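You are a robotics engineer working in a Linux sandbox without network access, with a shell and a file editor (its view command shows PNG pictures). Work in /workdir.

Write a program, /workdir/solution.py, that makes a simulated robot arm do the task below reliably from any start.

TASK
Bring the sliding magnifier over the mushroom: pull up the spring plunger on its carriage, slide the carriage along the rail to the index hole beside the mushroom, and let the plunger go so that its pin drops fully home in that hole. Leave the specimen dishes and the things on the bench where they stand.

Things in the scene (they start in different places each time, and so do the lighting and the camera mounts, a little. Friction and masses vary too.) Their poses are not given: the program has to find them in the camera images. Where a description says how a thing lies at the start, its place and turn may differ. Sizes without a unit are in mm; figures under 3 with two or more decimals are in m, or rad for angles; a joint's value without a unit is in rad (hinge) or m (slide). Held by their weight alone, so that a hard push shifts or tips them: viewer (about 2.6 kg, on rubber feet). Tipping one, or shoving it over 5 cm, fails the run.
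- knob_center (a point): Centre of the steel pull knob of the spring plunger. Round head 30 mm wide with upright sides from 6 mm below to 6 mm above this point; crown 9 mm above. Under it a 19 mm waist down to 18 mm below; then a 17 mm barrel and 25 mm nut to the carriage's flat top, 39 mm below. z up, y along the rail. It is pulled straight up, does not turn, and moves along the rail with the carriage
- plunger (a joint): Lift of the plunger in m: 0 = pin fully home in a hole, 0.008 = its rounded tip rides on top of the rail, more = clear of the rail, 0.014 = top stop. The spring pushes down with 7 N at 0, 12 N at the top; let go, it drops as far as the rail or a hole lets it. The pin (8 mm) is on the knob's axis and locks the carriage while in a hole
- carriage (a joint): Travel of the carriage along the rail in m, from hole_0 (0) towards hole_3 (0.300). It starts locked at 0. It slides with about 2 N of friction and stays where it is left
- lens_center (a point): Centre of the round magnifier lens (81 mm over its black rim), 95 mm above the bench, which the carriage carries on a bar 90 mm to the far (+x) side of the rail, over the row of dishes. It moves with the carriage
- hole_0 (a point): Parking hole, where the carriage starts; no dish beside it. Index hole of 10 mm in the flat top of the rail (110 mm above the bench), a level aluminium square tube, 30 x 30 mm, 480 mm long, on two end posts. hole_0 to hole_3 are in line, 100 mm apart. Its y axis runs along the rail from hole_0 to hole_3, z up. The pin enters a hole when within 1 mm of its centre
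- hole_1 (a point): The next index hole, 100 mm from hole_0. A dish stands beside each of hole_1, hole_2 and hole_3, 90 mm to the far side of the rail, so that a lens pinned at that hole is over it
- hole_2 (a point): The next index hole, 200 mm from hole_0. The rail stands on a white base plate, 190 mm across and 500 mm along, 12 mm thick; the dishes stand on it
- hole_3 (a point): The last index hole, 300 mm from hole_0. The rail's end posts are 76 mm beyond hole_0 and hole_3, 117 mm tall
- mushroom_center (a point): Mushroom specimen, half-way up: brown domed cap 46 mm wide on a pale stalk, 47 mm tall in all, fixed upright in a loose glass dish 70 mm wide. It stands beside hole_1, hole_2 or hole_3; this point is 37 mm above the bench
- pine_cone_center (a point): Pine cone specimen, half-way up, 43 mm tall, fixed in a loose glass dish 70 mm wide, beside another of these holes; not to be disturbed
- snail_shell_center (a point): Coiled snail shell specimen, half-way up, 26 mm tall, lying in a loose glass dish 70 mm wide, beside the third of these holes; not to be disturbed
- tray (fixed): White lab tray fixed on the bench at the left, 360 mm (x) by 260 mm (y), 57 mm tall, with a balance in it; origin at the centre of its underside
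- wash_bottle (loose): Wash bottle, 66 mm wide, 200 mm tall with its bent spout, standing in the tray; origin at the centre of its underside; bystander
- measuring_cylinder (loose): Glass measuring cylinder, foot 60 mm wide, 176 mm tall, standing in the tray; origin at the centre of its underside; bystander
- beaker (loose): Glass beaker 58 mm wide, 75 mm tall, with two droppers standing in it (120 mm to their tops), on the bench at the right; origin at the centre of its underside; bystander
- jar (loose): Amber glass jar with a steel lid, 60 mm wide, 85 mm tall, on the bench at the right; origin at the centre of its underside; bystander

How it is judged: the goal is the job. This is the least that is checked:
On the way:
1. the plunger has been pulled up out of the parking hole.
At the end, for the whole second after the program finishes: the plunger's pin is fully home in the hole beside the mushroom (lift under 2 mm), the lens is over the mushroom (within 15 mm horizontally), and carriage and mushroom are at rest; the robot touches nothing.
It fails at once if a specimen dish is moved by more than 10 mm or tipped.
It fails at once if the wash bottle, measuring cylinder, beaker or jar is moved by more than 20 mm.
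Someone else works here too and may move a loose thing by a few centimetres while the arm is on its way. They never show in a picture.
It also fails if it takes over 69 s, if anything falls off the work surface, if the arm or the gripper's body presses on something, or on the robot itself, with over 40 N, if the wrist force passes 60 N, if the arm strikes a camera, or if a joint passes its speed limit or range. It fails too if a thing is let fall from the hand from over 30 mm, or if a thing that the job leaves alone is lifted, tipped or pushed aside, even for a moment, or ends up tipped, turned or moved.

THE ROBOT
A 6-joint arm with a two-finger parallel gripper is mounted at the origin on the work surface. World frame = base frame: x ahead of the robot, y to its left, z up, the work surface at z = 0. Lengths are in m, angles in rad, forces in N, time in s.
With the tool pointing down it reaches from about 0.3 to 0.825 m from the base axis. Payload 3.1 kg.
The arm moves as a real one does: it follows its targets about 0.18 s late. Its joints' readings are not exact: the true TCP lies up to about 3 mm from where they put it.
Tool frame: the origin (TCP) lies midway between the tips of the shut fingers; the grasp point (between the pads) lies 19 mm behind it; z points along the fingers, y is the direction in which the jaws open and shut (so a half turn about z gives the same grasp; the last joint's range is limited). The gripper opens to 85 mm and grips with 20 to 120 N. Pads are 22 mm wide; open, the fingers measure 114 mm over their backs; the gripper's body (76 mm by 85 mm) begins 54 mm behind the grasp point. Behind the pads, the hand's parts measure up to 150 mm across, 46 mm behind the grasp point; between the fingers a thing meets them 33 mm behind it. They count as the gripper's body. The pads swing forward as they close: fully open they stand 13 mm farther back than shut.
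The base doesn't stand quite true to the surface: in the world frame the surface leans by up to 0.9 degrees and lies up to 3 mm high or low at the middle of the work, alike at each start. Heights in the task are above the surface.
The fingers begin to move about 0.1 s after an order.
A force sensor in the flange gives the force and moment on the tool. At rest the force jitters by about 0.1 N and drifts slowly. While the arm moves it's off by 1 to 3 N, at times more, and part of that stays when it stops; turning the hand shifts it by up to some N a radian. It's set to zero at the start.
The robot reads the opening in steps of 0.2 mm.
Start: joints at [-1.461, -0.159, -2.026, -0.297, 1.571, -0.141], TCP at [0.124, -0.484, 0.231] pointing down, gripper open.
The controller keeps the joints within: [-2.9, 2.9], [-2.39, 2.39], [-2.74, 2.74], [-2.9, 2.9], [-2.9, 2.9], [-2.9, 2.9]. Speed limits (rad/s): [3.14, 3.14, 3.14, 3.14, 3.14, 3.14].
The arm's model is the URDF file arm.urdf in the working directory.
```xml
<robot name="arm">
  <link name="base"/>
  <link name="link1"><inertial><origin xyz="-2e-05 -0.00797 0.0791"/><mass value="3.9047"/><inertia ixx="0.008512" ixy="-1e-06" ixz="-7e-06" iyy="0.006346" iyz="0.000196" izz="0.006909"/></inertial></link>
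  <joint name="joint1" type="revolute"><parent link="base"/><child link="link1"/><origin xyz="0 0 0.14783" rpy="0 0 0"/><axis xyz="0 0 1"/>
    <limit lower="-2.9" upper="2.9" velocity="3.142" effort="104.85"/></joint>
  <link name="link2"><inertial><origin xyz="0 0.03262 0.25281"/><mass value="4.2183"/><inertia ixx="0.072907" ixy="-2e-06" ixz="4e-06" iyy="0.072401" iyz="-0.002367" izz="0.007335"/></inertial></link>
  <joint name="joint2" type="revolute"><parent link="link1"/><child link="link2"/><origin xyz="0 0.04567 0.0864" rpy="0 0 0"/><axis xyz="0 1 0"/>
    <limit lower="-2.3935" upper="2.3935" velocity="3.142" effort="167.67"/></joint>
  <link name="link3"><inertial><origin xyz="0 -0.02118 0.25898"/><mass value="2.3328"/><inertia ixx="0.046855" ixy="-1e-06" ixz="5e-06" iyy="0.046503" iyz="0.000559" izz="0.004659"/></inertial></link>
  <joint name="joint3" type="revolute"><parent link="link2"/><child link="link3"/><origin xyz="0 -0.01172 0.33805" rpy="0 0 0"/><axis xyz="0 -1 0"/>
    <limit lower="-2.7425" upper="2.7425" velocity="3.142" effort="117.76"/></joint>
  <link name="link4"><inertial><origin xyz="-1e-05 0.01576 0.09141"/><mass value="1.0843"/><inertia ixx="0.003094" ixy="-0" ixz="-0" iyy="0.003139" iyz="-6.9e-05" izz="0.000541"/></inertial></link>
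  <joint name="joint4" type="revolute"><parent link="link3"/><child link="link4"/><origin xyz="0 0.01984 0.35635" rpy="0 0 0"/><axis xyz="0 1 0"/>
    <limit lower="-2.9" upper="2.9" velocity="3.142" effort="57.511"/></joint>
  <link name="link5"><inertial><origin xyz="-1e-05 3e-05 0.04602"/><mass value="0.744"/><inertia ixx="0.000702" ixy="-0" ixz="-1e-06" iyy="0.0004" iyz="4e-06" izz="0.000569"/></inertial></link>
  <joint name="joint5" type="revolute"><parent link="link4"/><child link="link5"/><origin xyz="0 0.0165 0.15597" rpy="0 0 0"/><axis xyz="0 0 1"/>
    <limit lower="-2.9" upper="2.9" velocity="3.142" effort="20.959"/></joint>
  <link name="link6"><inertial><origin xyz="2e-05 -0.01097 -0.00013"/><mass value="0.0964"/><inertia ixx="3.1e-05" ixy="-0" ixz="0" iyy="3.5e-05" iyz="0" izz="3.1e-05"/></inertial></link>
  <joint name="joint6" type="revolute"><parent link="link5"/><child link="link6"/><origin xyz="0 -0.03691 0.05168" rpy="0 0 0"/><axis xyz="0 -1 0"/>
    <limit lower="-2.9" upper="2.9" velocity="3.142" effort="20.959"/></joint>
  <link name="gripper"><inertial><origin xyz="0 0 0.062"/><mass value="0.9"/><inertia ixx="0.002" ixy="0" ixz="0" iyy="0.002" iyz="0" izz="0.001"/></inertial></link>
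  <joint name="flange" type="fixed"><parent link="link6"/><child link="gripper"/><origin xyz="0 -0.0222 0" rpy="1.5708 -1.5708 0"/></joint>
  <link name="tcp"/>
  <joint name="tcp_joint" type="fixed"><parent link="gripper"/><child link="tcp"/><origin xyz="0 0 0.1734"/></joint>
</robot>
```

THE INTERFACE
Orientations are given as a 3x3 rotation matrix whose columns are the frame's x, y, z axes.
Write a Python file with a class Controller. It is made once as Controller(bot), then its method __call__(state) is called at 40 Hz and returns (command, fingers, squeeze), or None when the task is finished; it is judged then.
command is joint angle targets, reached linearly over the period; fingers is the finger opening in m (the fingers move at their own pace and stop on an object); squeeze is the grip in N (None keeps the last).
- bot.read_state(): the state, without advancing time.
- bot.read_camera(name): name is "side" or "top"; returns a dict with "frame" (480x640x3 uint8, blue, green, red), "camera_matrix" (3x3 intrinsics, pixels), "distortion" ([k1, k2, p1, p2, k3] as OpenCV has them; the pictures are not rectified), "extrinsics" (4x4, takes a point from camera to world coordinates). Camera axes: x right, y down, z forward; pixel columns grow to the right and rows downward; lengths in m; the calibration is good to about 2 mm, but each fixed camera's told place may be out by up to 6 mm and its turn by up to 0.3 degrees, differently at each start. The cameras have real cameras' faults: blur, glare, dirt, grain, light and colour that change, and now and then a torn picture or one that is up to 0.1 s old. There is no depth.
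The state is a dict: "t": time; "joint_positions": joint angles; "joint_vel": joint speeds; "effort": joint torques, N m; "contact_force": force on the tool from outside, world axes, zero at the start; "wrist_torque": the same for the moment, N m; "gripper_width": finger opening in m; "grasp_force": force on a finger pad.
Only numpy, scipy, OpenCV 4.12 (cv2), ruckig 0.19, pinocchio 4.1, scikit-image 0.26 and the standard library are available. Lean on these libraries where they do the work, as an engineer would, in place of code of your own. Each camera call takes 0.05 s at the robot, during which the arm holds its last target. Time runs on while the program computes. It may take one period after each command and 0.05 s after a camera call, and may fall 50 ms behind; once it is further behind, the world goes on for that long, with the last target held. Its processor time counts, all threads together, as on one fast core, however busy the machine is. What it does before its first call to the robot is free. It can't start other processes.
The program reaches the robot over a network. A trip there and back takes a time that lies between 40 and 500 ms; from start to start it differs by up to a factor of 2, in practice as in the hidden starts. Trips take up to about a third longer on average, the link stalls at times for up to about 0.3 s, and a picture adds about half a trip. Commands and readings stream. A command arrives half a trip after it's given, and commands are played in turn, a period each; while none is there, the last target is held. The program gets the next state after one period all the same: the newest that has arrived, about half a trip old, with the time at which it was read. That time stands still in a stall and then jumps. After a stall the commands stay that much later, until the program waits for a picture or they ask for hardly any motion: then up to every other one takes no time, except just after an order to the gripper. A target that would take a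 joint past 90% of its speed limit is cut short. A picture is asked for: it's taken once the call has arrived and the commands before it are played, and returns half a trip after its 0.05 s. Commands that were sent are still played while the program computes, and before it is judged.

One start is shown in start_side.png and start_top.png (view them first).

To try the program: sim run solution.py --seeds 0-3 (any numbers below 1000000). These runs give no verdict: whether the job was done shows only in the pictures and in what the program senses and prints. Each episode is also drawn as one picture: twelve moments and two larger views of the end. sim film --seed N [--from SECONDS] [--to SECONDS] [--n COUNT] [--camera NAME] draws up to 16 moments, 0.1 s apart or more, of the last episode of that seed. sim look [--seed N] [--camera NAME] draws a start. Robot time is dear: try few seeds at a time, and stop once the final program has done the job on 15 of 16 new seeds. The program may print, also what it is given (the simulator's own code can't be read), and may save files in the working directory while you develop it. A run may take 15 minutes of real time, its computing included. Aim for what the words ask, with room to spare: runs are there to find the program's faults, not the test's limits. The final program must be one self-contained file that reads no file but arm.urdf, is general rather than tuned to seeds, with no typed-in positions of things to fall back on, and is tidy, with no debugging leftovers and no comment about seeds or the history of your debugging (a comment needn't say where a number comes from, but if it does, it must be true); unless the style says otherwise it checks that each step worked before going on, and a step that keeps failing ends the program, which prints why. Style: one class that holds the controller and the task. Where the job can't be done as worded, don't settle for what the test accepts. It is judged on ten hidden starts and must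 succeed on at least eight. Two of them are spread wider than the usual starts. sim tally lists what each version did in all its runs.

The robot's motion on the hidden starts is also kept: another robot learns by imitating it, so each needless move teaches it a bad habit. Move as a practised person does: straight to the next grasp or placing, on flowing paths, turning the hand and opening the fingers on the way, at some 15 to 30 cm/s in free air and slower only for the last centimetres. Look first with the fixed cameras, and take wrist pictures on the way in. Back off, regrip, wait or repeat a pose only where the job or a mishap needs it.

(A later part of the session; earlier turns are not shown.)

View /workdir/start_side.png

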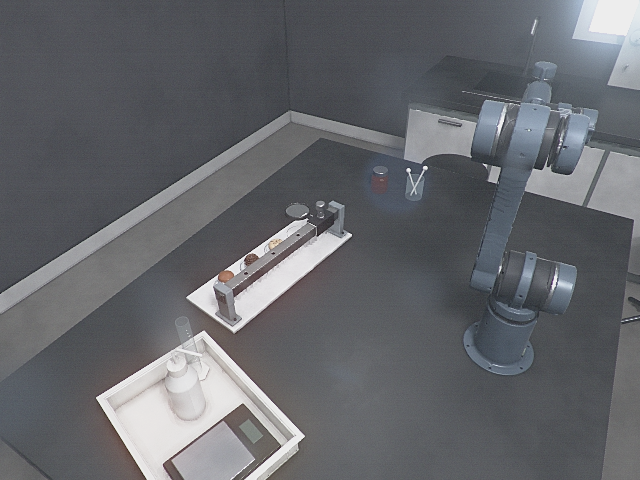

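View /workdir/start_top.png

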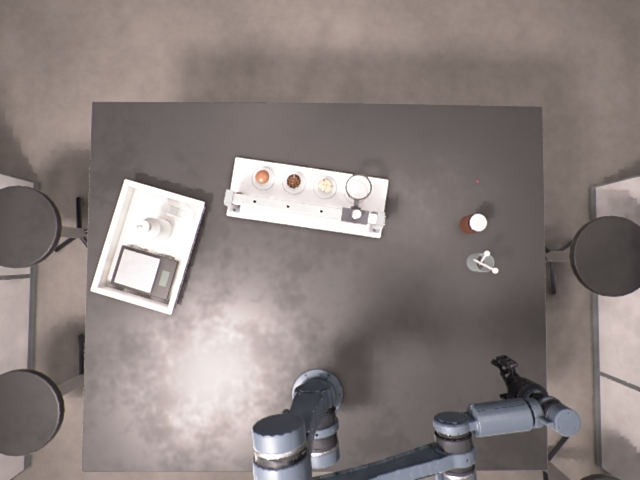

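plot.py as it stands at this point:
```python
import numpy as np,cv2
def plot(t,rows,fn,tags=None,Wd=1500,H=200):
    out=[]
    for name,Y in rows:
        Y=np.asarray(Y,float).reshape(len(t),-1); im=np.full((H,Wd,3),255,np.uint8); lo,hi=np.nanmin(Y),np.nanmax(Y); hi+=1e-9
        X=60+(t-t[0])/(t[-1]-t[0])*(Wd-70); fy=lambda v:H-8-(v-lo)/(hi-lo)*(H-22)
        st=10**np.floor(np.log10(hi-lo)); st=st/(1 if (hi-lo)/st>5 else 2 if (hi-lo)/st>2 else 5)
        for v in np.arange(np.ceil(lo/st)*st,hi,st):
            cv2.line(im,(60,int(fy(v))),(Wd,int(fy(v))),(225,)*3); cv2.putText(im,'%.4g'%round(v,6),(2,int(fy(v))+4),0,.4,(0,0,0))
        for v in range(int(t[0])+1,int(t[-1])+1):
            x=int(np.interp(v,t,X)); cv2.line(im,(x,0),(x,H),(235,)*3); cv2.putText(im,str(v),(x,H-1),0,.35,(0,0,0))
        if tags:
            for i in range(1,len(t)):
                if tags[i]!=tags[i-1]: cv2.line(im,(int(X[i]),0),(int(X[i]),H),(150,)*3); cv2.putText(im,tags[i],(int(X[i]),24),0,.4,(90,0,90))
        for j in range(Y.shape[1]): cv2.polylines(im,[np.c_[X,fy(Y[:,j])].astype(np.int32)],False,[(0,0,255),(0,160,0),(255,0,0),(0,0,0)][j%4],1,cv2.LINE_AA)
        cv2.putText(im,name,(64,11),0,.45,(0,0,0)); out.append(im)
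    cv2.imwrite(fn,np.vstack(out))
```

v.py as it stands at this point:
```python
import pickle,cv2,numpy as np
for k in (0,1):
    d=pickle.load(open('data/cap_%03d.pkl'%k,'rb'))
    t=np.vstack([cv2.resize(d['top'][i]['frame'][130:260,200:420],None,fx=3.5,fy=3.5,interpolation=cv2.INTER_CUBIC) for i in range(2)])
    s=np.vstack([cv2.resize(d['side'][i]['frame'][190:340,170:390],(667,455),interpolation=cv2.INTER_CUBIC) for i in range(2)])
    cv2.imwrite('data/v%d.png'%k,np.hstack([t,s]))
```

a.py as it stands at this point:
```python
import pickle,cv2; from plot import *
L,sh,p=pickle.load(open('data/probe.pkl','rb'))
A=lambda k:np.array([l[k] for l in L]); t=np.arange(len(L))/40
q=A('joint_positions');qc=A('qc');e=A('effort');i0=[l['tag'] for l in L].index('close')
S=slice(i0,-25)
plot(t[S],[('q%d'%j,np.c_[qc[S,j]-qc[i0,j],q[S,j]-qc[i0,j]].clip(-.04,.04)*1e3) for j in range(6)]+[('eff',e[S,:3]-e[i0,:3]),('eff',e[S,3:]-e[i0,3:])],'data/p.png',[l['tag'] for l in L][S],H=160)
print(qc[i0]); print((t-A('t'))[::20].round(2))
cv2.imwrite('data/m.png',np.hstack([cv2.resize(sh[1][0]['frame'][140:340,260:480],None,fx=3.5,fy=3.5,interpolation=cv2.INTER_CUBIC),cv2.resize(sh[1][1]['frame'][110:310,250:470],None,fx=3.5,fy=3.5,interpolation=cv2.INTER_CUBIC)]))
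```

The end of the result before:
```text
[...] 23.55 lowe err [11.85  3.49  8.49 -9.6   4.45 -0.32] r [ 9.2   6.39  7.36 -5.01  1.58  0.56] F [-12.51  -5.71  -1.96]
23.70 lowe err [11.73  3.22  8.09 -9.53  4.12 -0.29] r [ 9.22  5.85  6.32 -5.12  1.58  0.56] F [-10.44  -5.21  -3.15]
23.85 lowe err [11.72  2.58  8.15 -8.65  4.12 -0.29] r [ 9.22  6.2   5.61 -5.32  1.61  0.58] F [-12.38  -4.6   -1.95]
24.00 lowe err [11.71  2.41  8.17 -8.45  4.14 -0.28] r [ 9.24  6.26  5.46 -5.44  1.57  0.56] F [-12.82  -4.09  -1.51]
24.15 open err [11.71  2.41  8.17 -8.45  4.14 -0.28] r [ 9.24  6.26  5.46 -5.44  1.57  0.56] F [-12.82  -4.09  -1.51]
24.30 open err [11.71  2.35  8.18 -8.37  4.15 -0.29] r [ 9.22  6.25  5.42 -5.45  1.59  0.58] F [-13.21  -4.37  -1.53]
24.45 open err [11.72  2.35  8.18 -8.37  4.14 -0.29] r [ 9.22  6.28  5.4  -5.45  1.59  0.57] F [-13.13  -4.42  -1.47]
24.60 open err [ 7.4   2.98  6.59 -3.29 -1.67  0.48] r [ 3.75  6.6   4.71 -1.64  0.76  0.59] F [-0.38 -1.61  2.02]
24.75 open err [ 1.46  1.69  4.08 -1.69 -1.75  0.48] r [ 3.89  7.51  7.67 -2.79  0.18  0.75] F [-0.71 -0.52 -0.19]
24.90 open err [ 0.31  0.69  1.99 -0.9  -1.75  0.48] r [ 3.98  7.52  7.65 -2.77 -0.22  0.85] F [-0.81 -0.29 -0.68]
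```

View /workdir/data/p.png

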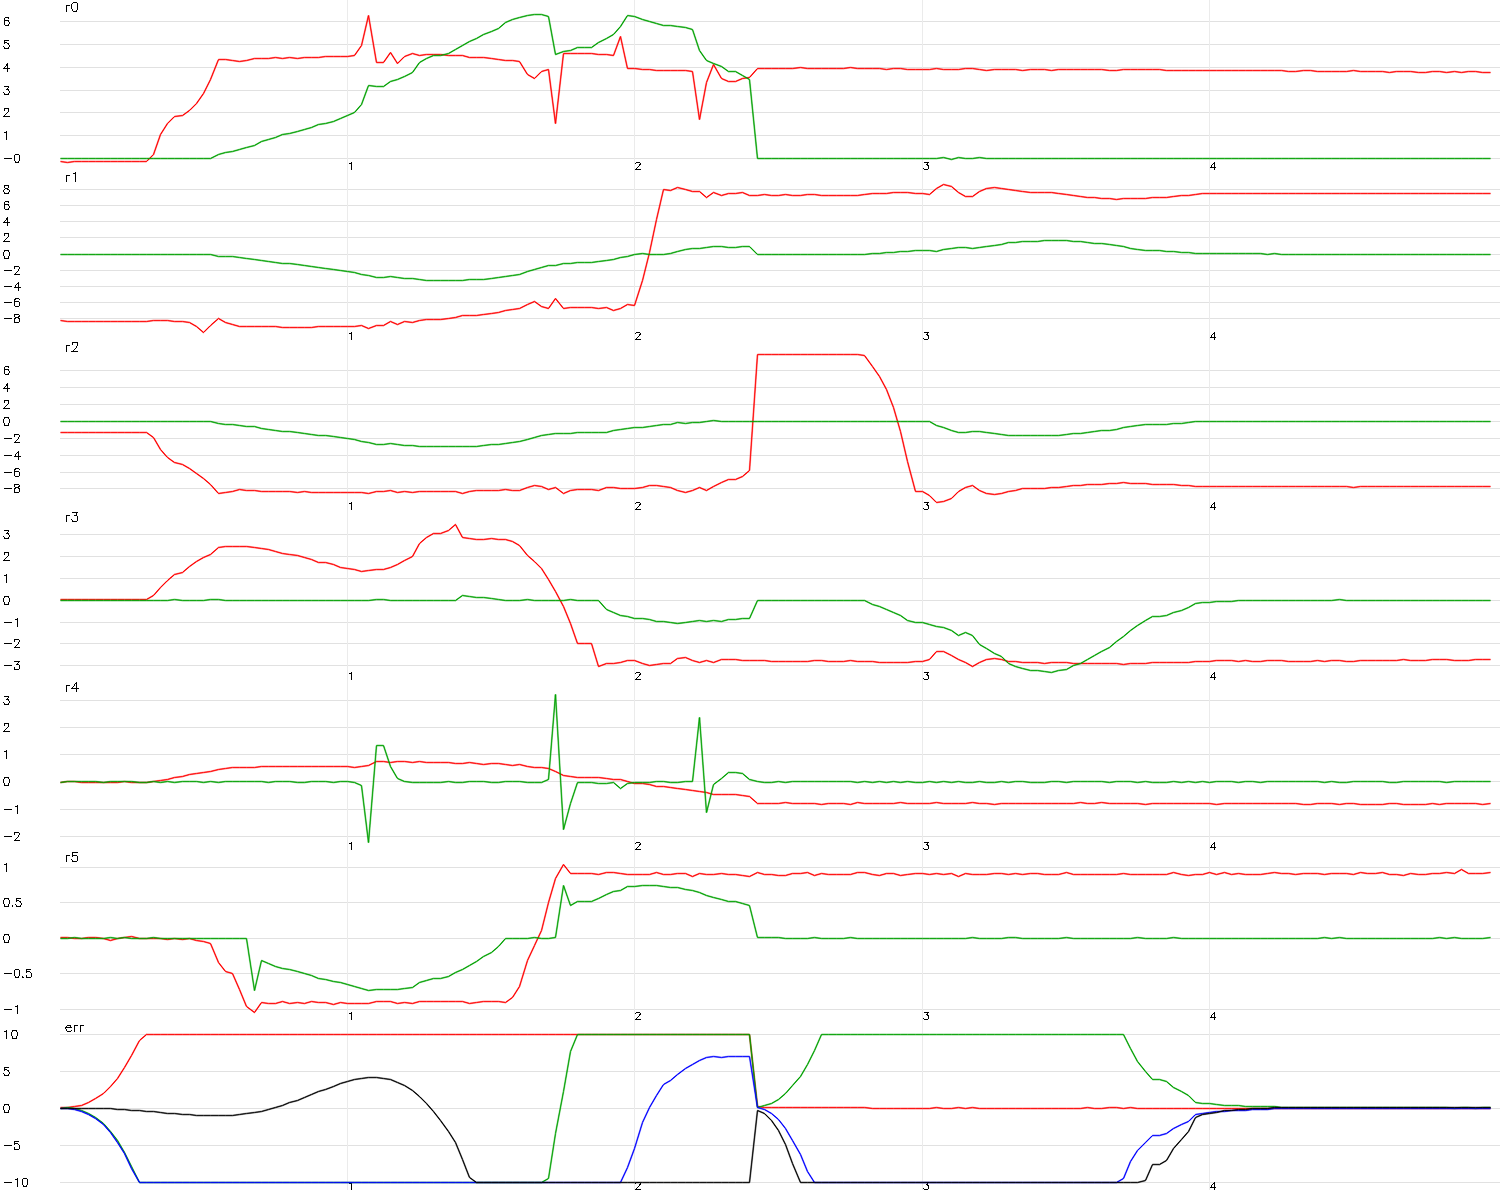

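```bash
cd /workdir; cat > c.py <<'E'
import pickle,cv2,pinocchio as pin; from plot import *
np.set_printoptions(precision=2,suppress=True,linewidth=200)
L,sh,p=pickle.load(open('data/probe1.pkl','rb'))
m=pin.buildModelFromUrdf('arm.urdf');d=m.createData();f=m.getFrameId('tcp')
A=lambda k:np.array([l[k] for l in L]); t=np.arange(len(L))/40
q=A('joint_positions');qc=A('qc');e=A('effort');v=A('joint_vel');ts=A('t');F=A('contact_force');M=A('wrist_torque')
g=np.array([pin.computeGeneralizedGravity(m,d,a).copy() for a in q]); r=e-g
F=F-F[280:320].mean(0)
te=np.array([pin.computeFrameJacobian(m,d,a,f,pin.LOCAL_WORLD_ALIGNED)[:3].T@b for a,b in zip(q,F)])
for i in list(range(556,680,2)): print('%.2f %.3f'%(t[i],ts[i]),'u',(qc[i]-qc[550])*1e3,'q',(q[i]-q[550])*1e3,'r',r[i]-r[550])
for i in (300,400,550,780,875,965,990): print(t[i],'u-q',(qc[i-20]-q[i])*1e3,'r',r[i-2:i+2].mean(0),'te',te[i-2:i+2].mean(0))
E
python c.py
```

```text
13.90 15.692 u [0. 0. 0. 0. 0. 0.] q [-0.   -0.01  0.    0.   -0.   -0.  ] r [-0.02  0.01 -0.02 -0.   -0.02  0.01]
13.95 15.733 u [0. 0. 0. 0. 0. 0.] q [ 0.   -0.    0.   -0.01 -0.    0.01] r [ 0.01  0.03  0.    0.    0.02 -0.03]
14.00 15.783 u [ 0. -0. -0.  0.  0. -0.] q [-0.  0.  0.  0.  0. -0.] r [-0.01  0.03  0.01 -0.03 -0.01 -0.  ]
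14.05 15.858 u [ 0.    0.03  0.02 -0.01 -0.    0.  ] q [-0.    0.01  0.   -0.    0.    0.  ] r [-0.01  0.02 -0.    0.01  0.01 -0.  ]
14.10 15.917 u [ 0.05  0.53  0.36 -0.16 -0.    0.05] q [-0.    0.    0.01 -0.   -0.   -0.  ] r [-0.01 -0.01 -0.    0.01 -0.01 -0.02]
14.15 15.967 u [ 0.12  1.38  0.95 -0.43 -0.    0.12] q [-0.01  0.01 -0.   -0.   -0.   -0.  ] r [-0.01  0.01  0.02 -0.02 -0.01 -0.02]
14.20 16.000 u [ 0.16  1.88  1.29 -0.59 -0.    0.16] q [ 0.  0.  0.  0. -0. -0.] r [ 0.02  0.01  0.01 -0.01 -0.02  0.  ]
14.25 16.000 u [ 0.17  1.91  1.31 -0.6  -0.    0.17] q [ 0.  0.  0.  0. -0. -0.] r [ 0.02  0.01  0.01 -0.01 -0.02  0.  ]
14.30 16.042 u [ 0.17  1.91  1.31 -0.6  -0.    0.17] q [ 0.01  0.   -0.    0.    0.   -0.  ] r [-0.01  0.02  0.03 -0.02 -0.01  0.01]
14.35 16.092 u [ 0.17  1.91  1.31 -0.6  -0.    0.17] q [-0.    0.01  0.01  0.   -0.    0.  ] r [-0.02 -0.01  0.01 -0.02 -0.02  0.  ]
14.40 16.208 u [ 0.17  1.91  1.31 -0.6  -0.    0.17] q [-0.    0.01 -0.   -0.   -0.    0.  ] r [ 0.    0.23  0.09 -0.03 -0.    0.02]
14.45 16.242 u [ 0.17  1.91  1.31 -0.6  -0.    0.17] q [-0.01  0.    0.   -0.   -0.   -0.  ] r [ 0.01  0.78  0.3  -0.06  0.03  0.01]
14.50 16.292 u [ 0.17  1.91  1.31 -0.6  -0.    0.17] q [-0.01  0.01  0.   -0.    0.    0.  ] r [ 0.11  2.05  0.8  -0.12  0.   -0.01]
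14.55 16.350 u [ 0.17  1.91  1.31 -0.6  -0.    0.17] q [-0.    0.01  0.   -0.   -0.    0.  ] r [ 0.18  3.38  1.39 -0.26  0.01  0.03]
14.60 16.400 u [ 0.17  1.91  1.31 -0.6  -0.    0.17] q [ 0.   -0.    0.    0.01  0.    0.01] r [ 0.21  3.95  1.72 -0.34 -0.01  0.03]
14.65 16.400 u [ 0.17  1.91  1.31 -0.6  -0.    0.17] q [ 0.   -0.    0.    0.01  0.    0.01] r [ 0.21  3.95  1.72 -0.34 -0.01  0.03]
14.70 16.508 u [ 0.17  1.91  1.31 -0.6  -0.    0.17] q [-0.    0.01  0.   -0.    0.    0.  ] r [ 0.22  4.41  2.04 -0.44  0.    0.07]
14.75 16.558 u [ 0.17  1.91  1.31 -0.6  -0.    0.17] q [ 0.    0.01 -0.   -0.    0.    0.  ] r [ 0.24  4.47  2.1  -0.46  0.    0.06]
14.80 16.608 u [ 0.17  1.91  1.31 -0.6  -0.    0.17] q [-0.    0.01  0.    0.01  0.    0.  ] r [ 0.22  4.55  2.15 -0.49  0.02  0.02]
14.85 16.650 u [ 0.16  1.85  1.27 -0.58 -0.    0.16] q [-0.01  0.   -0.   -0.01  0.   -0.  ] r [ 0.25  4.52  2.19 -0.48 -0.02  0.07]
14.90 16.700 u [ 0.07  0.86  0.59 -0.27 -0.    0.07] q [-0.    0.01 -0.   -0.   -0.    0.01] r [ 0.22  4.52  2.2  -0.48 -0.01  0.07]
14.95 16.717 u [-0.07 -0.86 -0.59  0.27  0.   -0.07] q [-0.    0.01  0.01 -0.   -0.    0.  ] r [ 0.22  4.56  2.19 -0.47 -0.01  0.07]
15.00 16.767 u [-0.16 -1.85 -1.27  0.58  0.   -0.16] q [ 0.    0.01  0.   -0.    0.   -0.  ] r [ 0.24  4.56  2.21 -0.47 -0.01  0.06]
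15.05 16.817 u [-0.17 -1.91 -1.31  0.6   0.   -0.17] q [-0.    0.    0.01 -0.   -0.   -0.01] r [ 0.24  4.58  2.23 -0.49  0.01  0.05]
15.10 16.850 u [-0.17 -1.91 -1.31  0.6   0.   -0.17] q [-0.    0.    0.   -0.   -0.    0.01] r [ 0.24  4.57  2.2  -0.51  0.02  0.05]
15.15 16.900 u [-0.17 -1.91 -1.31  0.6   0.   -0.17] q [-0.  0.  0.  0. -0. -0.] r [ 0.25  4.58  2.23 -0.5  -0.02  0.06]
15.20 17.017 u [-0.17 -1.91 -1.31  0.6   0.   -0.17] q [-0.  0.  0. -0. -0.  0.] r [ 0.25  4.58  2.22 -0.53 -0.01  0.1 ]
15.25 17.042 u [-0.17 -1.91 -1.31  0.6   0.   -0.17] q [-0.    0.01 -0.   -0.   -0.01  0.  ] r [ 0.21  4.52  2.21 -0.49 -0.01  0.07]
15.30 17.092 u [-0.17 -1.91 -1.31  0.6   0.   -0.17] q [-0.    0.01  0.01 -0.   -0.01  0.  ] r [ 0.19  3.68  1.93 -0.46  0.01  0.05]
15.35 17.125 u [-0.17 -1.91 -1.31  0.6   0.   -0.17] q [-0.    0.01 -0.   -0.   -0.    0.  ] r [ 0.1   2.3   1.38 -0.39 -0.01  0.05]
15.40 17.167 u [-0.17 -1.91 -1.31  0.6   0.   -0.17] q [-0.01  0.01  0.   -0.   -0.    0.  ] r [-0.03  0.03  0.46 -0.19  0.    0.05]
15.45 17.217 u [-0.17 -1.91 -1.31  0.6   0.   -0.17] q [-0.    0.01 -0.    0.    0.   -0.  ] r [-0.15 -2.14 -0.57  0.01  0.01  0.02]
15.50 17.300 u [-0.17 -1.91 -1.31  0.6   0.   -0.17] q [-0.    0.01  0.    0.    0.    0.  ] r [-0.25 -3.74 -1.49  0.26  0.   -0.04]
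15.55 17.342 u [-0.17 -1.91 -1.31  0.6   0.   -0.17] q [ 0.    0.01  0.   -0.   -0.   -0.01] r [-0.24 -4.06 -1.73  0.33  0.02 -0.03]
15.60 17.392 u [-0.17 -1.91 -1.31  0.6   0.   -0.17] q [ 0.    0.01  0.    0.   -0.    0.  ] r [-0.24 -4.3  -1.92  0.37 -0.   -0.03]
15.65 17.458 u [-0.16 -1.88 -1.29  0.59  0.   -0.16] q [-0.  0.  0.  0. -0.  0.] r [-0.28 -4.43 -2.06  0.43 -0.02 -0.07]
15.70 17.508 u [-0.12 -1.38 -0.95  0.44  0.   -0.12] q [-0.  0.  0.  0. -0.  0.] r [-0.26 -4.49 -2.12  0.46 -0.   -0.05]
15.75 17.558 u [-0.05 -0.53 -0.36  0.17  0.   -0.05] q [-0.    0.01 -0.    0.    0.    0.  ] r [-0.24 -4.55 -2.15  0.46 -0.02 -0.07]
15.80 17.608 u [-0.   -0.03 -0.02  0.01  0.   -0.  ] q [-0.01  0.01  0.   -0.01  0.   -0.  ] r [-0.25 -4.55 -2.16  0.45 -0.   -0.07]
15.85 17.633 u [-0. -0. -0.  0.  0. -0.] q [-0. -0.  0. -0.  0.  0.] r [-0.26 -4.53 -2.17  0.46 -0.01 -0.08]
15.90 17.658 u [-0. -0. -0. -0.  0. -0.] q [ 0.    0.01  0.01 -0.   -0.   -0.  ] r [-0.27 -4.57 -2.19  0.48 -0.   -0.08]
15.95 17.708 u [-0. -0. -0.  0.  0. -0.] q [-0.    0.01  0.01 -0.   -0.   -0.  ] r [-0.26 -4.57 -2.17  0.51  0.   -0.07]
16.00 17.800 u [-0. -0. -0.  0.  0. -0.] q [-0.    0.   -0.   -0.01  0.   -0.  ] r [-0.27 -4.54 -2.17  0.48 -0.   -0.06]
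16.05 17.867 u [-0. -0. -0. -0.  0. -0.] q [ 0.    0.01  0.   -0.   -0.    0.  ] r [-0.21 -3.8  -1.91  0.43 -0.02 -0.06]
16.10 17.917 u [-0. -0. -0.  0.  0. -0.] q [-0.01 -0.    0.   -0.   -0.    0.  ] r [-0.13 -2.53 -1.39  0.35 -0.   -0.06]
16.15 17.942 u [-0. -0. -0.  0.  0. -0.] q [-0.    0.01  0.01  0.   -0.01  0.  ] r [-0.08 -1.87 -1.12  0.31 -0.   -0.07]
16.20 17.975 u [-0. -0. -0. -0.  0. -0.] q [ 0.  0.  0.  0.  0. -0.] r [-0.07 -1.16 -0.82  0.21 -0.01 -0.03]
16.25 18.025 u [-0. -0. -0.  0.  0. -0.] q [-0.  0.  0. -0.  0.  0.] r [-0.05 -0.61 -0.49  0.15 -0.01 -0.04]
16.30 18.100 u [-0. -0. -0.  0.  0. -0.] q [-0.    0.01  0.    0.   -0.01 -0.  ] r [-0.04 -0.25 -0.21  0.08 -0.   -0.01]
16.35 18.158 u [-0. -0. -0. -0.  0. -0.] q [-0.  0.  0. -0. -0.  0.] r [-0.03 -0.11 -0.12  0.06  0.   -0.01]
16.40 18.208 u [-0. -0. -0.  0.  0. -0.] q [-0.    0.    0.    0.   -0.01  0.  ] r [-0.   -0.07 -0.07  0.04  0.    0.01]
16.45 18.258 u [-0. -0.  0.  0.  0. -0.] q [-0.01  0.01 -0.   -0.   -0.   -0.  ] r [ 0.01 -0.04 -0.04  0.01  0.    0.  ]
16.50 18.308 u [-0.   -0.01  0.    0.01  0.   -0.  ] q [-0.    0.01 -0.    0.   -0.   -0.  ] r [-0.01  0.01 -0.03 -0.01  0.02 -0.01]
16.55 18.350 u [-0.   -0.03  0.02  0.05  0.   -0.  ] q [-0.    0.01  0.   -0.   -0.    0.  ] r [-0.   -0.02 -0.02  0.01  0.02 -0.03]
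16.60 18.375 u [-0.   -0.08  0.06  0.14  0.   -0.  ] q [-0.  0. -0. -0. -0. -0.] r [-0.02  0.   -0.   -0.01 -0.02 -0.01]
16.65 18.375 u [-0.   -0.16  0.12  0.28  0.   -0.  ] q [-0.  0. -0. -0. -0. -0.] r [-0.02  0.   -0.   -0.01 -0.02 -0.01]
16.70 18.517 u [-0.   -0.29  0.21  0.5   0.   -0.  ] q [ 0.  0.  0.  0. -0.  0.] r [-0.    0.03  0.01 -0.02 -0.01 -0.01]
16.75 18.550 u [-0.   -0.46  0.34  0.79  0.   -0.  ] q [-0.    0.01  0.01 -0.   -0.    0.  ] r [-0.   -0.01 -0.01 -0.01 -0.    0.01]
16.80 18.592 u [-0.   -0.68  0.5   1.18  0.   -0.  ] q [-0.01  0.01  0.    0.    0.    0.  ] r [-0.    0.   -0.01 -0.03 -0.   -0.01]
16.85 18.642 u [-0.   -0.96  0.7   1.66  0.   -0.  ] q [ 0.    0.01  0.01 -0.    0.   -0.  ] r [-0.02  0.02  0.01 -0.01 -0.01  0.  ]
16.90 18.708 u [-0.   -1.29  0.95  2.24  0.   -0.  ] q [-0.    0.01  0.   -0.   -0.01 -0.01] r [-0.01 -0.02  0.02  0.   -0.01 -0.01]
16.95 18.758 u [-0.   -1.68  1.24  2.92  0.   -0.  ] q [ 0.   -0.   -0.01 -0.   -0.    0.  ] r [-0.01 -0.11  0.05  0.01 -0.01  0.01]
7.5 u-q [-0.01 -0.   -0.    0.03 -0.01  0.  ] r [ 3.73  7.52 -7.76 -2.64 -0.81  0.92] te [ 0.    0.02 -0.01  0.    0.    0.  ]
10.0 u-q [ 2.49  0.04 -0.06  0.09  6.79  0.01] r [ 3.74  7.53 -7.76 -2.65 -0.81  0.92] te [-0.23 -0.12  0.18 -0.08 -0.12  0.  ]
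13.75 u-q [ 4.18  0.1   0.    0.4   0.63 -0.11] r [-3.32  2.32 -8.18 -1.22  0.97 -0.99] te [-0.91 -2.34  1.93 -0.59 -0.63 -0.  ]
19.5 u-q [ 4.16 -5.16 10.    2.59 -0.31 -3.65] r [ -0.79 -11.19   9.46   2.75   0.89  -1.02] te [-0.57  3.21 -1.57  0.06 -0.    0.  ]
21.875 u-q [12.41  1.6  12.44 -3.5   4.24  0.38] r [ 9.09  4.8  12.54 -1.66  1.59  0.56] te [-4.65  3.36 -4.09  1.62 -2.59  0.  ]
24.125 u-q [11.71  2.41  8.17 -8.45  4.14 -0.28] r [ 9.24  6.26  5.46 -5.44  1.57  0.56] te [-3.67  1.46 -4.43  2.37 -2.39 -0.  ]
24.75 u-q [ 1.46  1.69  4.08 -1.69 -1.75  0.48] r [ 3.95  7.54  7.62 -2.75  0.2   0.72] te [-0.25  0.11 -0.3   0.15 -0.16 -0.  ]
```

```bash
cd /workdir; cat > solution.py <<'E'
"""Slide the magnifier over the mushroom and pin it there.

Viewer frame: origin on the bench under hole_0, y along the rail, x towards the dishes, z up.
"""
from itertools import permutations

import cv2
import numpy as np
import pinocchio as pin
from scipy.optimize import least_squares

PERIOD = 0.025
UP = np.array([0.0, 0.0, 1.0])

# The viewer, in its own frame (m).
PITCH = 0.100
RAIL_TOP = 0.110
KNOB = np.array([0.0, 0.0, 0.156])
KNOB_WIDTH = 0.030
PLATE_CENTRE = np.array([0.050, 0.150, 0.012])
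PLATE_HALF = np.array([0.095, 0.250, 0.0])
DISH_OFFSET = 0.090
#CONST


class Controller:
    """Finds the viewer, then pulls, slides and seats its plunger, one step per period."""
#MAIN
    # ------------------------------------------------------------------ vision

    @staticmethod
    def project(shot, points, error=np.zeros(6)):
        """Pixels of world points; error is a shift and a turn of the camera's told pose."""
        pose = shot["extrinsics"]
        local = (points - pose[:3, 3] - error[:3]) @ pose[:3, :3] @ pin.exp3(error[3:])
        x, y = local[..., 0] / local[..., 2], local[..., 1] / local[..., 2]
        k1, k2, p1, p2, k3 = shot["distortion"]
        r2 = x * x + y * y
        radial = 1 + r2 * (k1 + r2 * (k2 + r2 * k3))
        u = x * radial + 2 * p1 * x * y + p2 * (r2 + 2 * x * x)
        v = y * radial + 2 * p2 * x * y + p1 * (r2 + 2 * y * y)
        matrix = shot["camera_matrix"]
        return np.stack([u, v], -1) * matrix.diagonal()[:2] + matrix[:2, 2]

    def sample(self, shot, points, layer="gray"):
        """The picture's values at a two-dimensional array of world points."""
        pixels = self.project(shot, points).astype(np.float32)
        return cv2.remap(shot[layer], pixels, None, cv2.INTER_LINEAR, borderMode=cv2.BORDER_REPLICATE)

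    @staticmethod
    def placed(pose):
        """The viewer frame for pose = (x, y, yaw, height, roll, pitch)."""
        x, y, yaw, z, roll, pitch = pose
        return pin.exp3(np.array([roll, pitch, 0.0])) @ pin.exp3(yaw * UP), np.array([x, y, z])

    def to_world(self, pose, points):
        axes, origin = self.placed(pose)
        return points @ axes.T + origin

    @staticmethod
    def patch(centre, radius, step):
        """A level square grid of points around centre."""
        line = np.arange(-radius, radius + step / 2, step)
        x, y = np.meshgrid(line, line, indexing="ij")
        return centre + np.stack([x, y, np.zeros_like(x)], -1)

    def photograph(self, camera):
        shot = dict(self.bot.read_camera(camera))
        shot["colour"] = shot["frame"].astype(np.float32)
        shot["gray"] = cv2.GaussianBlur(cv2.cvtColor(shot["colour"], cv2.COLOR_BGR2GRAY), (0, 0), 0.7)
        return shot

    def search_plate(self, shots):
        """Rough pose and score (0 to 1) of the best bright, plate-sized rectangle within reach."""
        step, radius = 0.005, 0.55
        middle = np.array([radius, 0.0, PLATE_CENTRE[2]])
        grid = self.patch(middle, radius, step)
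        size = len(grid)
        slope = np.zeros((size, size, 2), np.float32)
        for shot in shots:
            plan = cv2.GaussianBlur(self.sample(shot, grid), (0, 0), 1.2)
            gx, gy = np.gradient(plan)
            slope += np.dstack([gx, gy]) / (np.hypot(gx, gy)[..., None] + 6) / len(shots)
        w, h = np.round(PLATE_HALF[:2] / step).astype(int)
        best_score, best_pose = -np.inf, None
        for degrees in range(-70, 71, 2):
            yaw = np.radians(degrees)
            c, s = float(np.cos(yaw)), float(np.sin(yaw))
            turned = cv2.warpAffine(slope, cv2.getRotationMatrix2D((size // 2, size // 2), -degrees, 1), (size, size))
            sides = cv2.boxFilter(c * turned[..., 0] + s * turned[..., 1], -1, (2 * h + 1, 1), normalize=False)
            ends = cv2.boxFilter(c * turned[..., 1] - s * turned[..., 0], -1, (1, 2 * w + 1), normalize=False)
            score = sides[:-2 * w, h:-h] - sides[2 * w:, h:-h] + ends[w:-w, :-2 * h] - ends[w:-w, 2 * h:]
            i, j = np.unravel_index(score.argmax(), score.shape)
            if score[i, j] > best_score:
                origin = middle + pin.exp3(yaw * UP) @ (grid[i + w, j + h] - middle - PLATE_CENTRE)
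                best_score, best_pose = score[i, j], np.array([*origin[:2], yaw, 0.0, 0.0, 0.0])
        return best_pose, best_score / (4 * (w + h))

    def plate_edges(self, shot, pose, reach):
        """Points of the plate's outline, their outward normals, and how far out each is seen."""
        points, normals = [], []
        for normal in np.array([[1.0, 0, 0], [-1, 0, 0], [0, 1, 0], [0, -1, 0]]):
            along = np.cross(UP, normal)
            half = abs(along @ PLATE_HALF) - 0.015
            for s in np.arange(-half, half + 0.001, 0.01):
                points.append(PLATE_CENTRE + normal * PLATE_HALF + s * along)
                normals.append(normal)
        points, normals = np.array(points), np.array(normals)
        offsets = np.arange(-reach, reach, 0.00025)
        rays = points[:, None] + offsets[:, None] * normals[:, None]
        sideways = np.cross(UP, normals)[:, None]
        profile = sum(self.sample(shot, self.to_world(pose, rays + s * sideways)) for s in (-0.003, 0.0, 0.003))
        fall = -np.gradient(cv2.GaussianBlur(profile, (25, 1), 4), axis=1)
        peak = fall.argmax(1)
        seen = (peak > 4) & (peak < len(offsets) - 5) & (fall.max(1) > 0.3 * np.median(fall.max(1)))
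        return points[seen], normals[seen], offsets[peak[seen]]

    def find_holes(self, shot, pose):
        """The three open index holes, and where they are seen; none unless they stand out."""
        holes = np.array([[0.0, k * PITCH, RAIL_TOP] for k in (1, 2, 3)])
        step = 0.0005
        found = []
        for hole in holes:
            grid = self.patch(hole, 0.018, step)
            plan = cv2.GaussianBlur(self.sample(shot, self.to_world(pose, grid)), (0, 0), 0.002 / step)
            n = round(0.009 / step)
            ring = np.min([np.roll(plan, shift, axis) for shift in (n, -n) for axis in (0, 1)], axis=0)
            dark = ((np.roll(plan, n, 1) + np.roll(plan, -n, 1)) / 2 - plan)[n:-n, n:-n]
            depth = (ring - plan)[n:-n, n:-n]
            i, j = np.unravel_index((dark + depth).argmax(), dark.shape)
            if depth[i, j] > 4 and 0 < min(i, j) and max(i, j) < len(dark) - 1:
                found.append((hole, grid[i + n, j + n]))
        return np.array(found).reshape(-1, 2, 3)

    def fit_outline(self, shot, pose):
        """Pose of the plate as one picture shows it, and the share of the outline that agrees."""
        for reach in (0.022, 0.010):
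            points, normals, offsets = self.plate_edges(shot, pose, reach)
            if len(points) < 20:
                return pose, 0.0
            model = np.c_[normals[:, :2], np.cross(points, normals)[:, 2], np.abs(normals[:, :2])]
            fit = least_squares(lambda p: model @ p - offsets, np.zeros(5), lambda p: model.copy(),
                                loss="cauchy", f_scale=0.001, x_scale=0.001)
            pose = np.r_[self.to_world(pose, np.r_[fit.x[:2], 0])[:2], pose[2] + fit.x[2], pose[3:]]
        return pose, np.sum(np.abs(fit.fun) < 0.002) / 128

    def fit_viewer(self, views):
        """Fit the viewer's pose and the cameras' mounting errors to all views at once."""
        marks = []
        for shot, pose in views:
            points, normals, offsets = self.plate_edges(shot, pose, 0.010)
            edge = points + offsets[:, None] * normals
            pixels = self.project(shot, self.to_world(pose, edge))
            tangent = self.project(shot, self.to_world(pose, edge + 0.001 * np.cross(UP, normals))) - pixels
            across = tangent[:, ::-1] * [1, -1] / np.linalg.norm(tangent, axis=1)[:, None]
            side = np.argmax(np.c_[normals[:, :2], -normals[:, :2]], axis=1)
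            holes = self.find_holes(shot, pose)
            marks.append((shot, points, normals, side, pixels, across,
                          holes[:, 0], self.project(shot, self.to_world(pose, holes[:, 1]))))
        start = np.mean([pose for _, pose in views], axis=0)
        # Spreads: the viewer's pose; then per view the camera's shift and turn, and a bias for each edge.
        spread = np.r_[0.1, 0.1, 0.5, 0.002, 0.005, 0.005, np.tile([0.003] * 3 + [0.0028] * 3 + [0.003] * 4, len(views))]

        def residuals(z):
            p = z * spread
            pose, out = start + p[:6], []
            for (shot, points, normals, side, pixels, across, holes, spots), own in zip(marks, p[6:].reshape(-1, 10)):
                model = np.r_[points + own[6:][side, None] * normals, holes]
                seen = self.project(shot, self.to_world(pose, model), own[:6])
                out.append(np.sum((seen[:len(points)] - pixels) * across, axis=1) / 0.5)
                out.append((seen[len(points):] - spots).ravel() / 0.3)
            return np.r_[np.arcsinh(np.concatenate(out)), z]

        fit = least_squares(residuals, np.zeros(len(spread)), method="lm", ftol=1e-4, max_nfev=600)
        self.dbg = fit, [len(m[6]) for m in marks]
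        return start + fit.x[:6] * spread[:6]
E
cat > tv.py <<'E'
import pickle,time,numpy as np,cv2,glob,sys
cv2.setNumThreads(1)
import solution
np.set_printoptions(precision=2,suppress=True,linewidth=200)
class B:
    def __init__(s,d): s.d=d
    def read_camera(s,c): return s.d[c][0]
C=solution.Controller.__new__(solution.Controller)
P=[];rows=[]
for k in range(20):
    C.bot=B(pickle.load(open('data/cap_%03d.pkl'%k,'rb')))
    t0=time.process_time(); sh=[C.photograph(c) for c in ('top','side')]
    p,sc=C.search_plate(sh); t1=time.process_time()
    v=[C.fit_outline(s,p) for s in sh]; t2=time.process_time()
    pose=C.fit_viewer([(s,a[0]) for s,a in zip(sh,v)]); t3=time.process_time(); P.append(pose)
    u=np.array([1e3,1e3,57.3,1e3,57.3,57.3])
    print(k,'%.2f'%sc,np.array([a[1] for a in v]),pose*u,(v[0][0]-pose)[:3]*u[:3],(v[1][0]-pose)[:3]*u[:3],C.dbg[1],'|z|%.1f'%np.abs(C.dbg[0].x).max(),np.diff([t0,t1,t2,t3]))
    for s,a in zip(sh,v): print('      ',(np.diff(C.find_holes(s,a[0]),axis=1)[:,0,:2]*1e3).ravel(),end='')
    print()
    rows.append(np.hstack([C.sample(s,C.to_world(a[0],C.patch(np.array([.09,.1*j,.048]),.035,.0008)),'frame') for s,a in zip(sh,v) for j in (1,2,3)]))
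print(np.mean(P,0)*u,np.std(P,0)*u)
cv2.imwrite('data/m.png',np.hstack([np.vstack(rows[:10]),np.vstack(rows[10:])]))
E
OMP_NUM_THREADS=1 OPENBLAS_NUM_THREADS=1 python tv.py
```

View /workdir/data/m.png

```text
0 0.65 [0.91 0.85] [ 373.28 -202.35  -30.16   -1.22    0.08   -0.05] [ 5.08  0.56 -0.09] [-9.4  10.83 -0.15] [3, 3] |z|2.0 [0.19 0.1  0.18]
       [-0.5 -0.5 -0.5 -1.  -1.  -1.5]       [ 3.   0.5  2.5 -1.5  4.  -3.5]
1 0.79 [0.92 0.87] [ 601.95 -113.61   16.8     0.04    0.23   -0.08] [ 0.46  4.05 -0.03] [-0.31 -1.6  -0.09] [3, 3] |z|0.8 [0.17 0.07 0.13]
       [-1.  -1.  -1.  -1.5 -0.5 -2. ]       [ 0.5 -1.5  0.  -2.   0.5 -3.5]
2 0.77 [0.93 0.76] [ 471.08 -193.35  -28.54   -1.06    0.04   -0.07] [-0.54 -0.29 -0.13] [-2.73  8.36 -0.  ] [3, 3] |z|1.8 [0.12 0.07 0.15]
       [ 0.  -1.  -0.5 -1.5 -0.5 -2. ]       [ 2.   1.5  3.   0.   2.5 -1. ]
3 0.75 [0.91 0.86] [ 531.1  -113.28   -7.66    0.18    0.14   -0.1 ] [ 0.69 -2.19 -0.04] [ 1.34  6.09 -0.13] [3, 3] |z|1.2 [0.11 0.06 0.13]
       [-0.5 -1.  -2.   0.  -1.5  0. ]       [-0.5 -2.  -0.5 -3.  -1.  -3.5]
4 0.80 [0.94 0.9 ] [ 475.03 -135.4     8.59    0.28   -0.11   -0.11] [ 1.67 -2.6   0.06] [0.84 1.61 0.03] [3, 3] |z|1.4 [0.12 0.07 0.16]
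       [-1.   0.5 -1.   0.  -1.5  0. ]       [-0.5 -2.5 -1.  -2.  -0.5 -1. ]
5 0.76 [0.91 0.87] [ 466.33 -193.38  -12.32   -0.34    0.14   -0.08] [ 0.79  0.87 -0.1 ] [-0.26  4.48 -0.05] [3, 3] |z|1.6 [0.14 0.06 0.11]
       [-0.5 -0.5 -0.5 -1.5 -0.5 -2. ]       [ 2.  -1.   1.5 -3.   2.  -4. ]
6 0.75 [0.93 0.78] [608.77 -95.94  -3.54   0.45   0.16  -0.15] [-1.28 -2.72  0.11] [ 1.27 -1.24 -0.31] [3, 3] |z|1.5 [0.12 0.07 0.1 ]
       [-0.5  0.5 -0.5  0.   0.   0.5]       [1.  0.5 1.  0.  1.5 0. ]
7 0.78 [0.94 0.86] [ 427.96 -114.6    -1.7     0.02   -0.01   -0.24] [ 3.22  2.1  -0.05] [-1.81 -1.02 -0.01] [3, 3] |z|0.8 [0.11 0.06 0.12]
       [-1.5 -0.5 -1.5 -0.5 -1.  -0.5]       [ 0.5  0.   0.5 -0.5  0.5 -0.5]
8 0.75 [0.94 0.87] [547.65 -66.47  -3.88  -0.27   0.05  -0.12] [-0.58 -2.09  0.02] [ 2.05  3.89 -0.02] [3, 3] |z|0.8 [0.12 0.06 0.11]
       [-1.5 -0.5 -1.5 -0.5 -1.5 -1. ]       [-1.   0.5 -0.5 -0.5 -0.5 -1. ]
9 0.69 [0.94 0.95] [ 532.2  -185.09   13.84   -0.8     0.04   -0.12] [ 5.06 -2.92 -0.23] [-6.2  15.15  0.11] [3, 3] |z|1.3 [0.11 0.07 0.2 ]
       [-1.  -0.5 -1.  -0.5 -1.5 -0.5]       [-0.5 -0.5 -0.5 -3.   0.  -4. ]
10 0.73 [0.91 0.84] [ 529.13 -220.44  -13.61   -0.85    0.15   -0.06] [ 1.41 -1.61 -0.08] [-4.85 11.4  -0.16] [3, 3] |z|1.5 [0.12 0.06 0.15]
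       [-0.5 -1.5 -0.5 -1.5 -0.5 -2. ]       [ 1.   0.   2.  -1.5  2.  -3. ]
11 0.60 [0.84 0.86] [ 383.15 -203.05  -34.37    0.38    0.19   -0.18] [-4.21 -1.53  0.  ] [ 5.76  2.72 -0.27] [3, 3] |z|2.1 [0.13 0.07 0.17]
       [-0.5 -1.   0.  -1.  -0.5 -1.5]       [ 2.5 -1.5  3.  -2.   3.5 -2. ]
12 0.70 [0.94 0.81] [ 436.77 -119.83  -15.19   -0.47   -0.15   -0.04] [ 0.36  0.83 -0.16] [2.85 2.66 0.31] [3, 3] |z|0.9 [0.13 0.07 0.11]
       [-1.  -0.5 -1.  -1.  -1.  -1.5]       [-0.5 -0.5 -0.5 -0.5  0.5 -1. ]
13 0.73 [0.96 0.76] [583.01 -65.13 -16.47   0.08   0.09  -0.12] [ 5.47  2.18 -0.06] [-5.61  2.26 -0.15] [3, 3] |z|1.3 [0.1  0.05 0.13]
       [-1.  -1.  -1.5 -1.  -1.  -0.5]       [ 2.5 -1.5  2.  -2.5  1.5 -2.5]
14 0.72 [0.98 0.86] [ 521.54 -294.77    7.89   -0.28   -0.     -0.28] [-1.28  1.54  0.08] [ 1.86 -1.88 -0.  ] [3, 3] |z|1.0 [0.1  0.05 0.11]
       [-1.   0.  -1.  -0.5 -1.  -1. ]       [0.5 2.  0.  1.  0.  0.5]
15 0.71 [0.95 0.88] [ 495.29 -275.51   -7.71    0.35    0.19   -0.06] [-3.25  0.05 -0.15] [8.67 2.95 0.06] [3, 3] |z|2.3 [0.11 0.06 0.17]
       [-1.   0.  -1.  -0.5 -1.   0. ]       [-0.5 -5.  -0.5 -5.  -0.5 -4.5]
16 0.68 [0.91 0.84] [ 459.02 -169.75  -23.66   -0.5     0.21   -0.09] [2.38 1.23 0.05] [-5.33  6.24 -0.38] [3, 3] |z|0.8 [0.13 0.06 0.12]
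       [-0.5 -1.5 -0.5 -1.5 -0.5 -1. ]       [ 0.   0.  -0.5 -1.5  0.  -3. ]
17 0.74 [0.97 0.86] [ 403.47 -254.16  -17.3     0.36    0.17   -0.17] [-1.88  3.48 -0.05] [ 4.27 -4.97 -0.09] [3, 3] |z|1.5 [0.11 0.05 0.19]
       [-0.5 -1.   0.  -1.5  0.  -1.5]       [ 1.   0.5  2.  -1.5  1.5 -2. ]
18 0.67 [0.95 0.8 ] [ 435.11 -111.66  -23.98   -0.66    0.26   -0.13] [ 0.92 -1.27 -0.01] [-5.48  9.7  -0.39] [3, 3] |z|2.2 [0.13 0.07 0.18]
       [-0.5 -1.   0.  -1.5  0.  -2. ]       [ 3.5 -1.   3.5 -2.5  3.  -3.5]
19 0.73 [0.95 0.84] [558.03 -95.88 -25.53  -0.06   0.14  -0.2 ] [-0.95  1.41  0.1 ] [ 3.1  -2.87 -0.38] [3, 3] |z|0.8 [0.14 0.07 0.15]
       [-0.5 -0.5 -1.  -1.  -1.  -1.5]       [-0.5 -1.5 -0.5 -1.5 -0.5 -1.5]
[ 491.99 -161.18  -10.93   -0.22    0.1    -0.12] [68.38 66.15 14.49  0.5   0.11  0.06]
```

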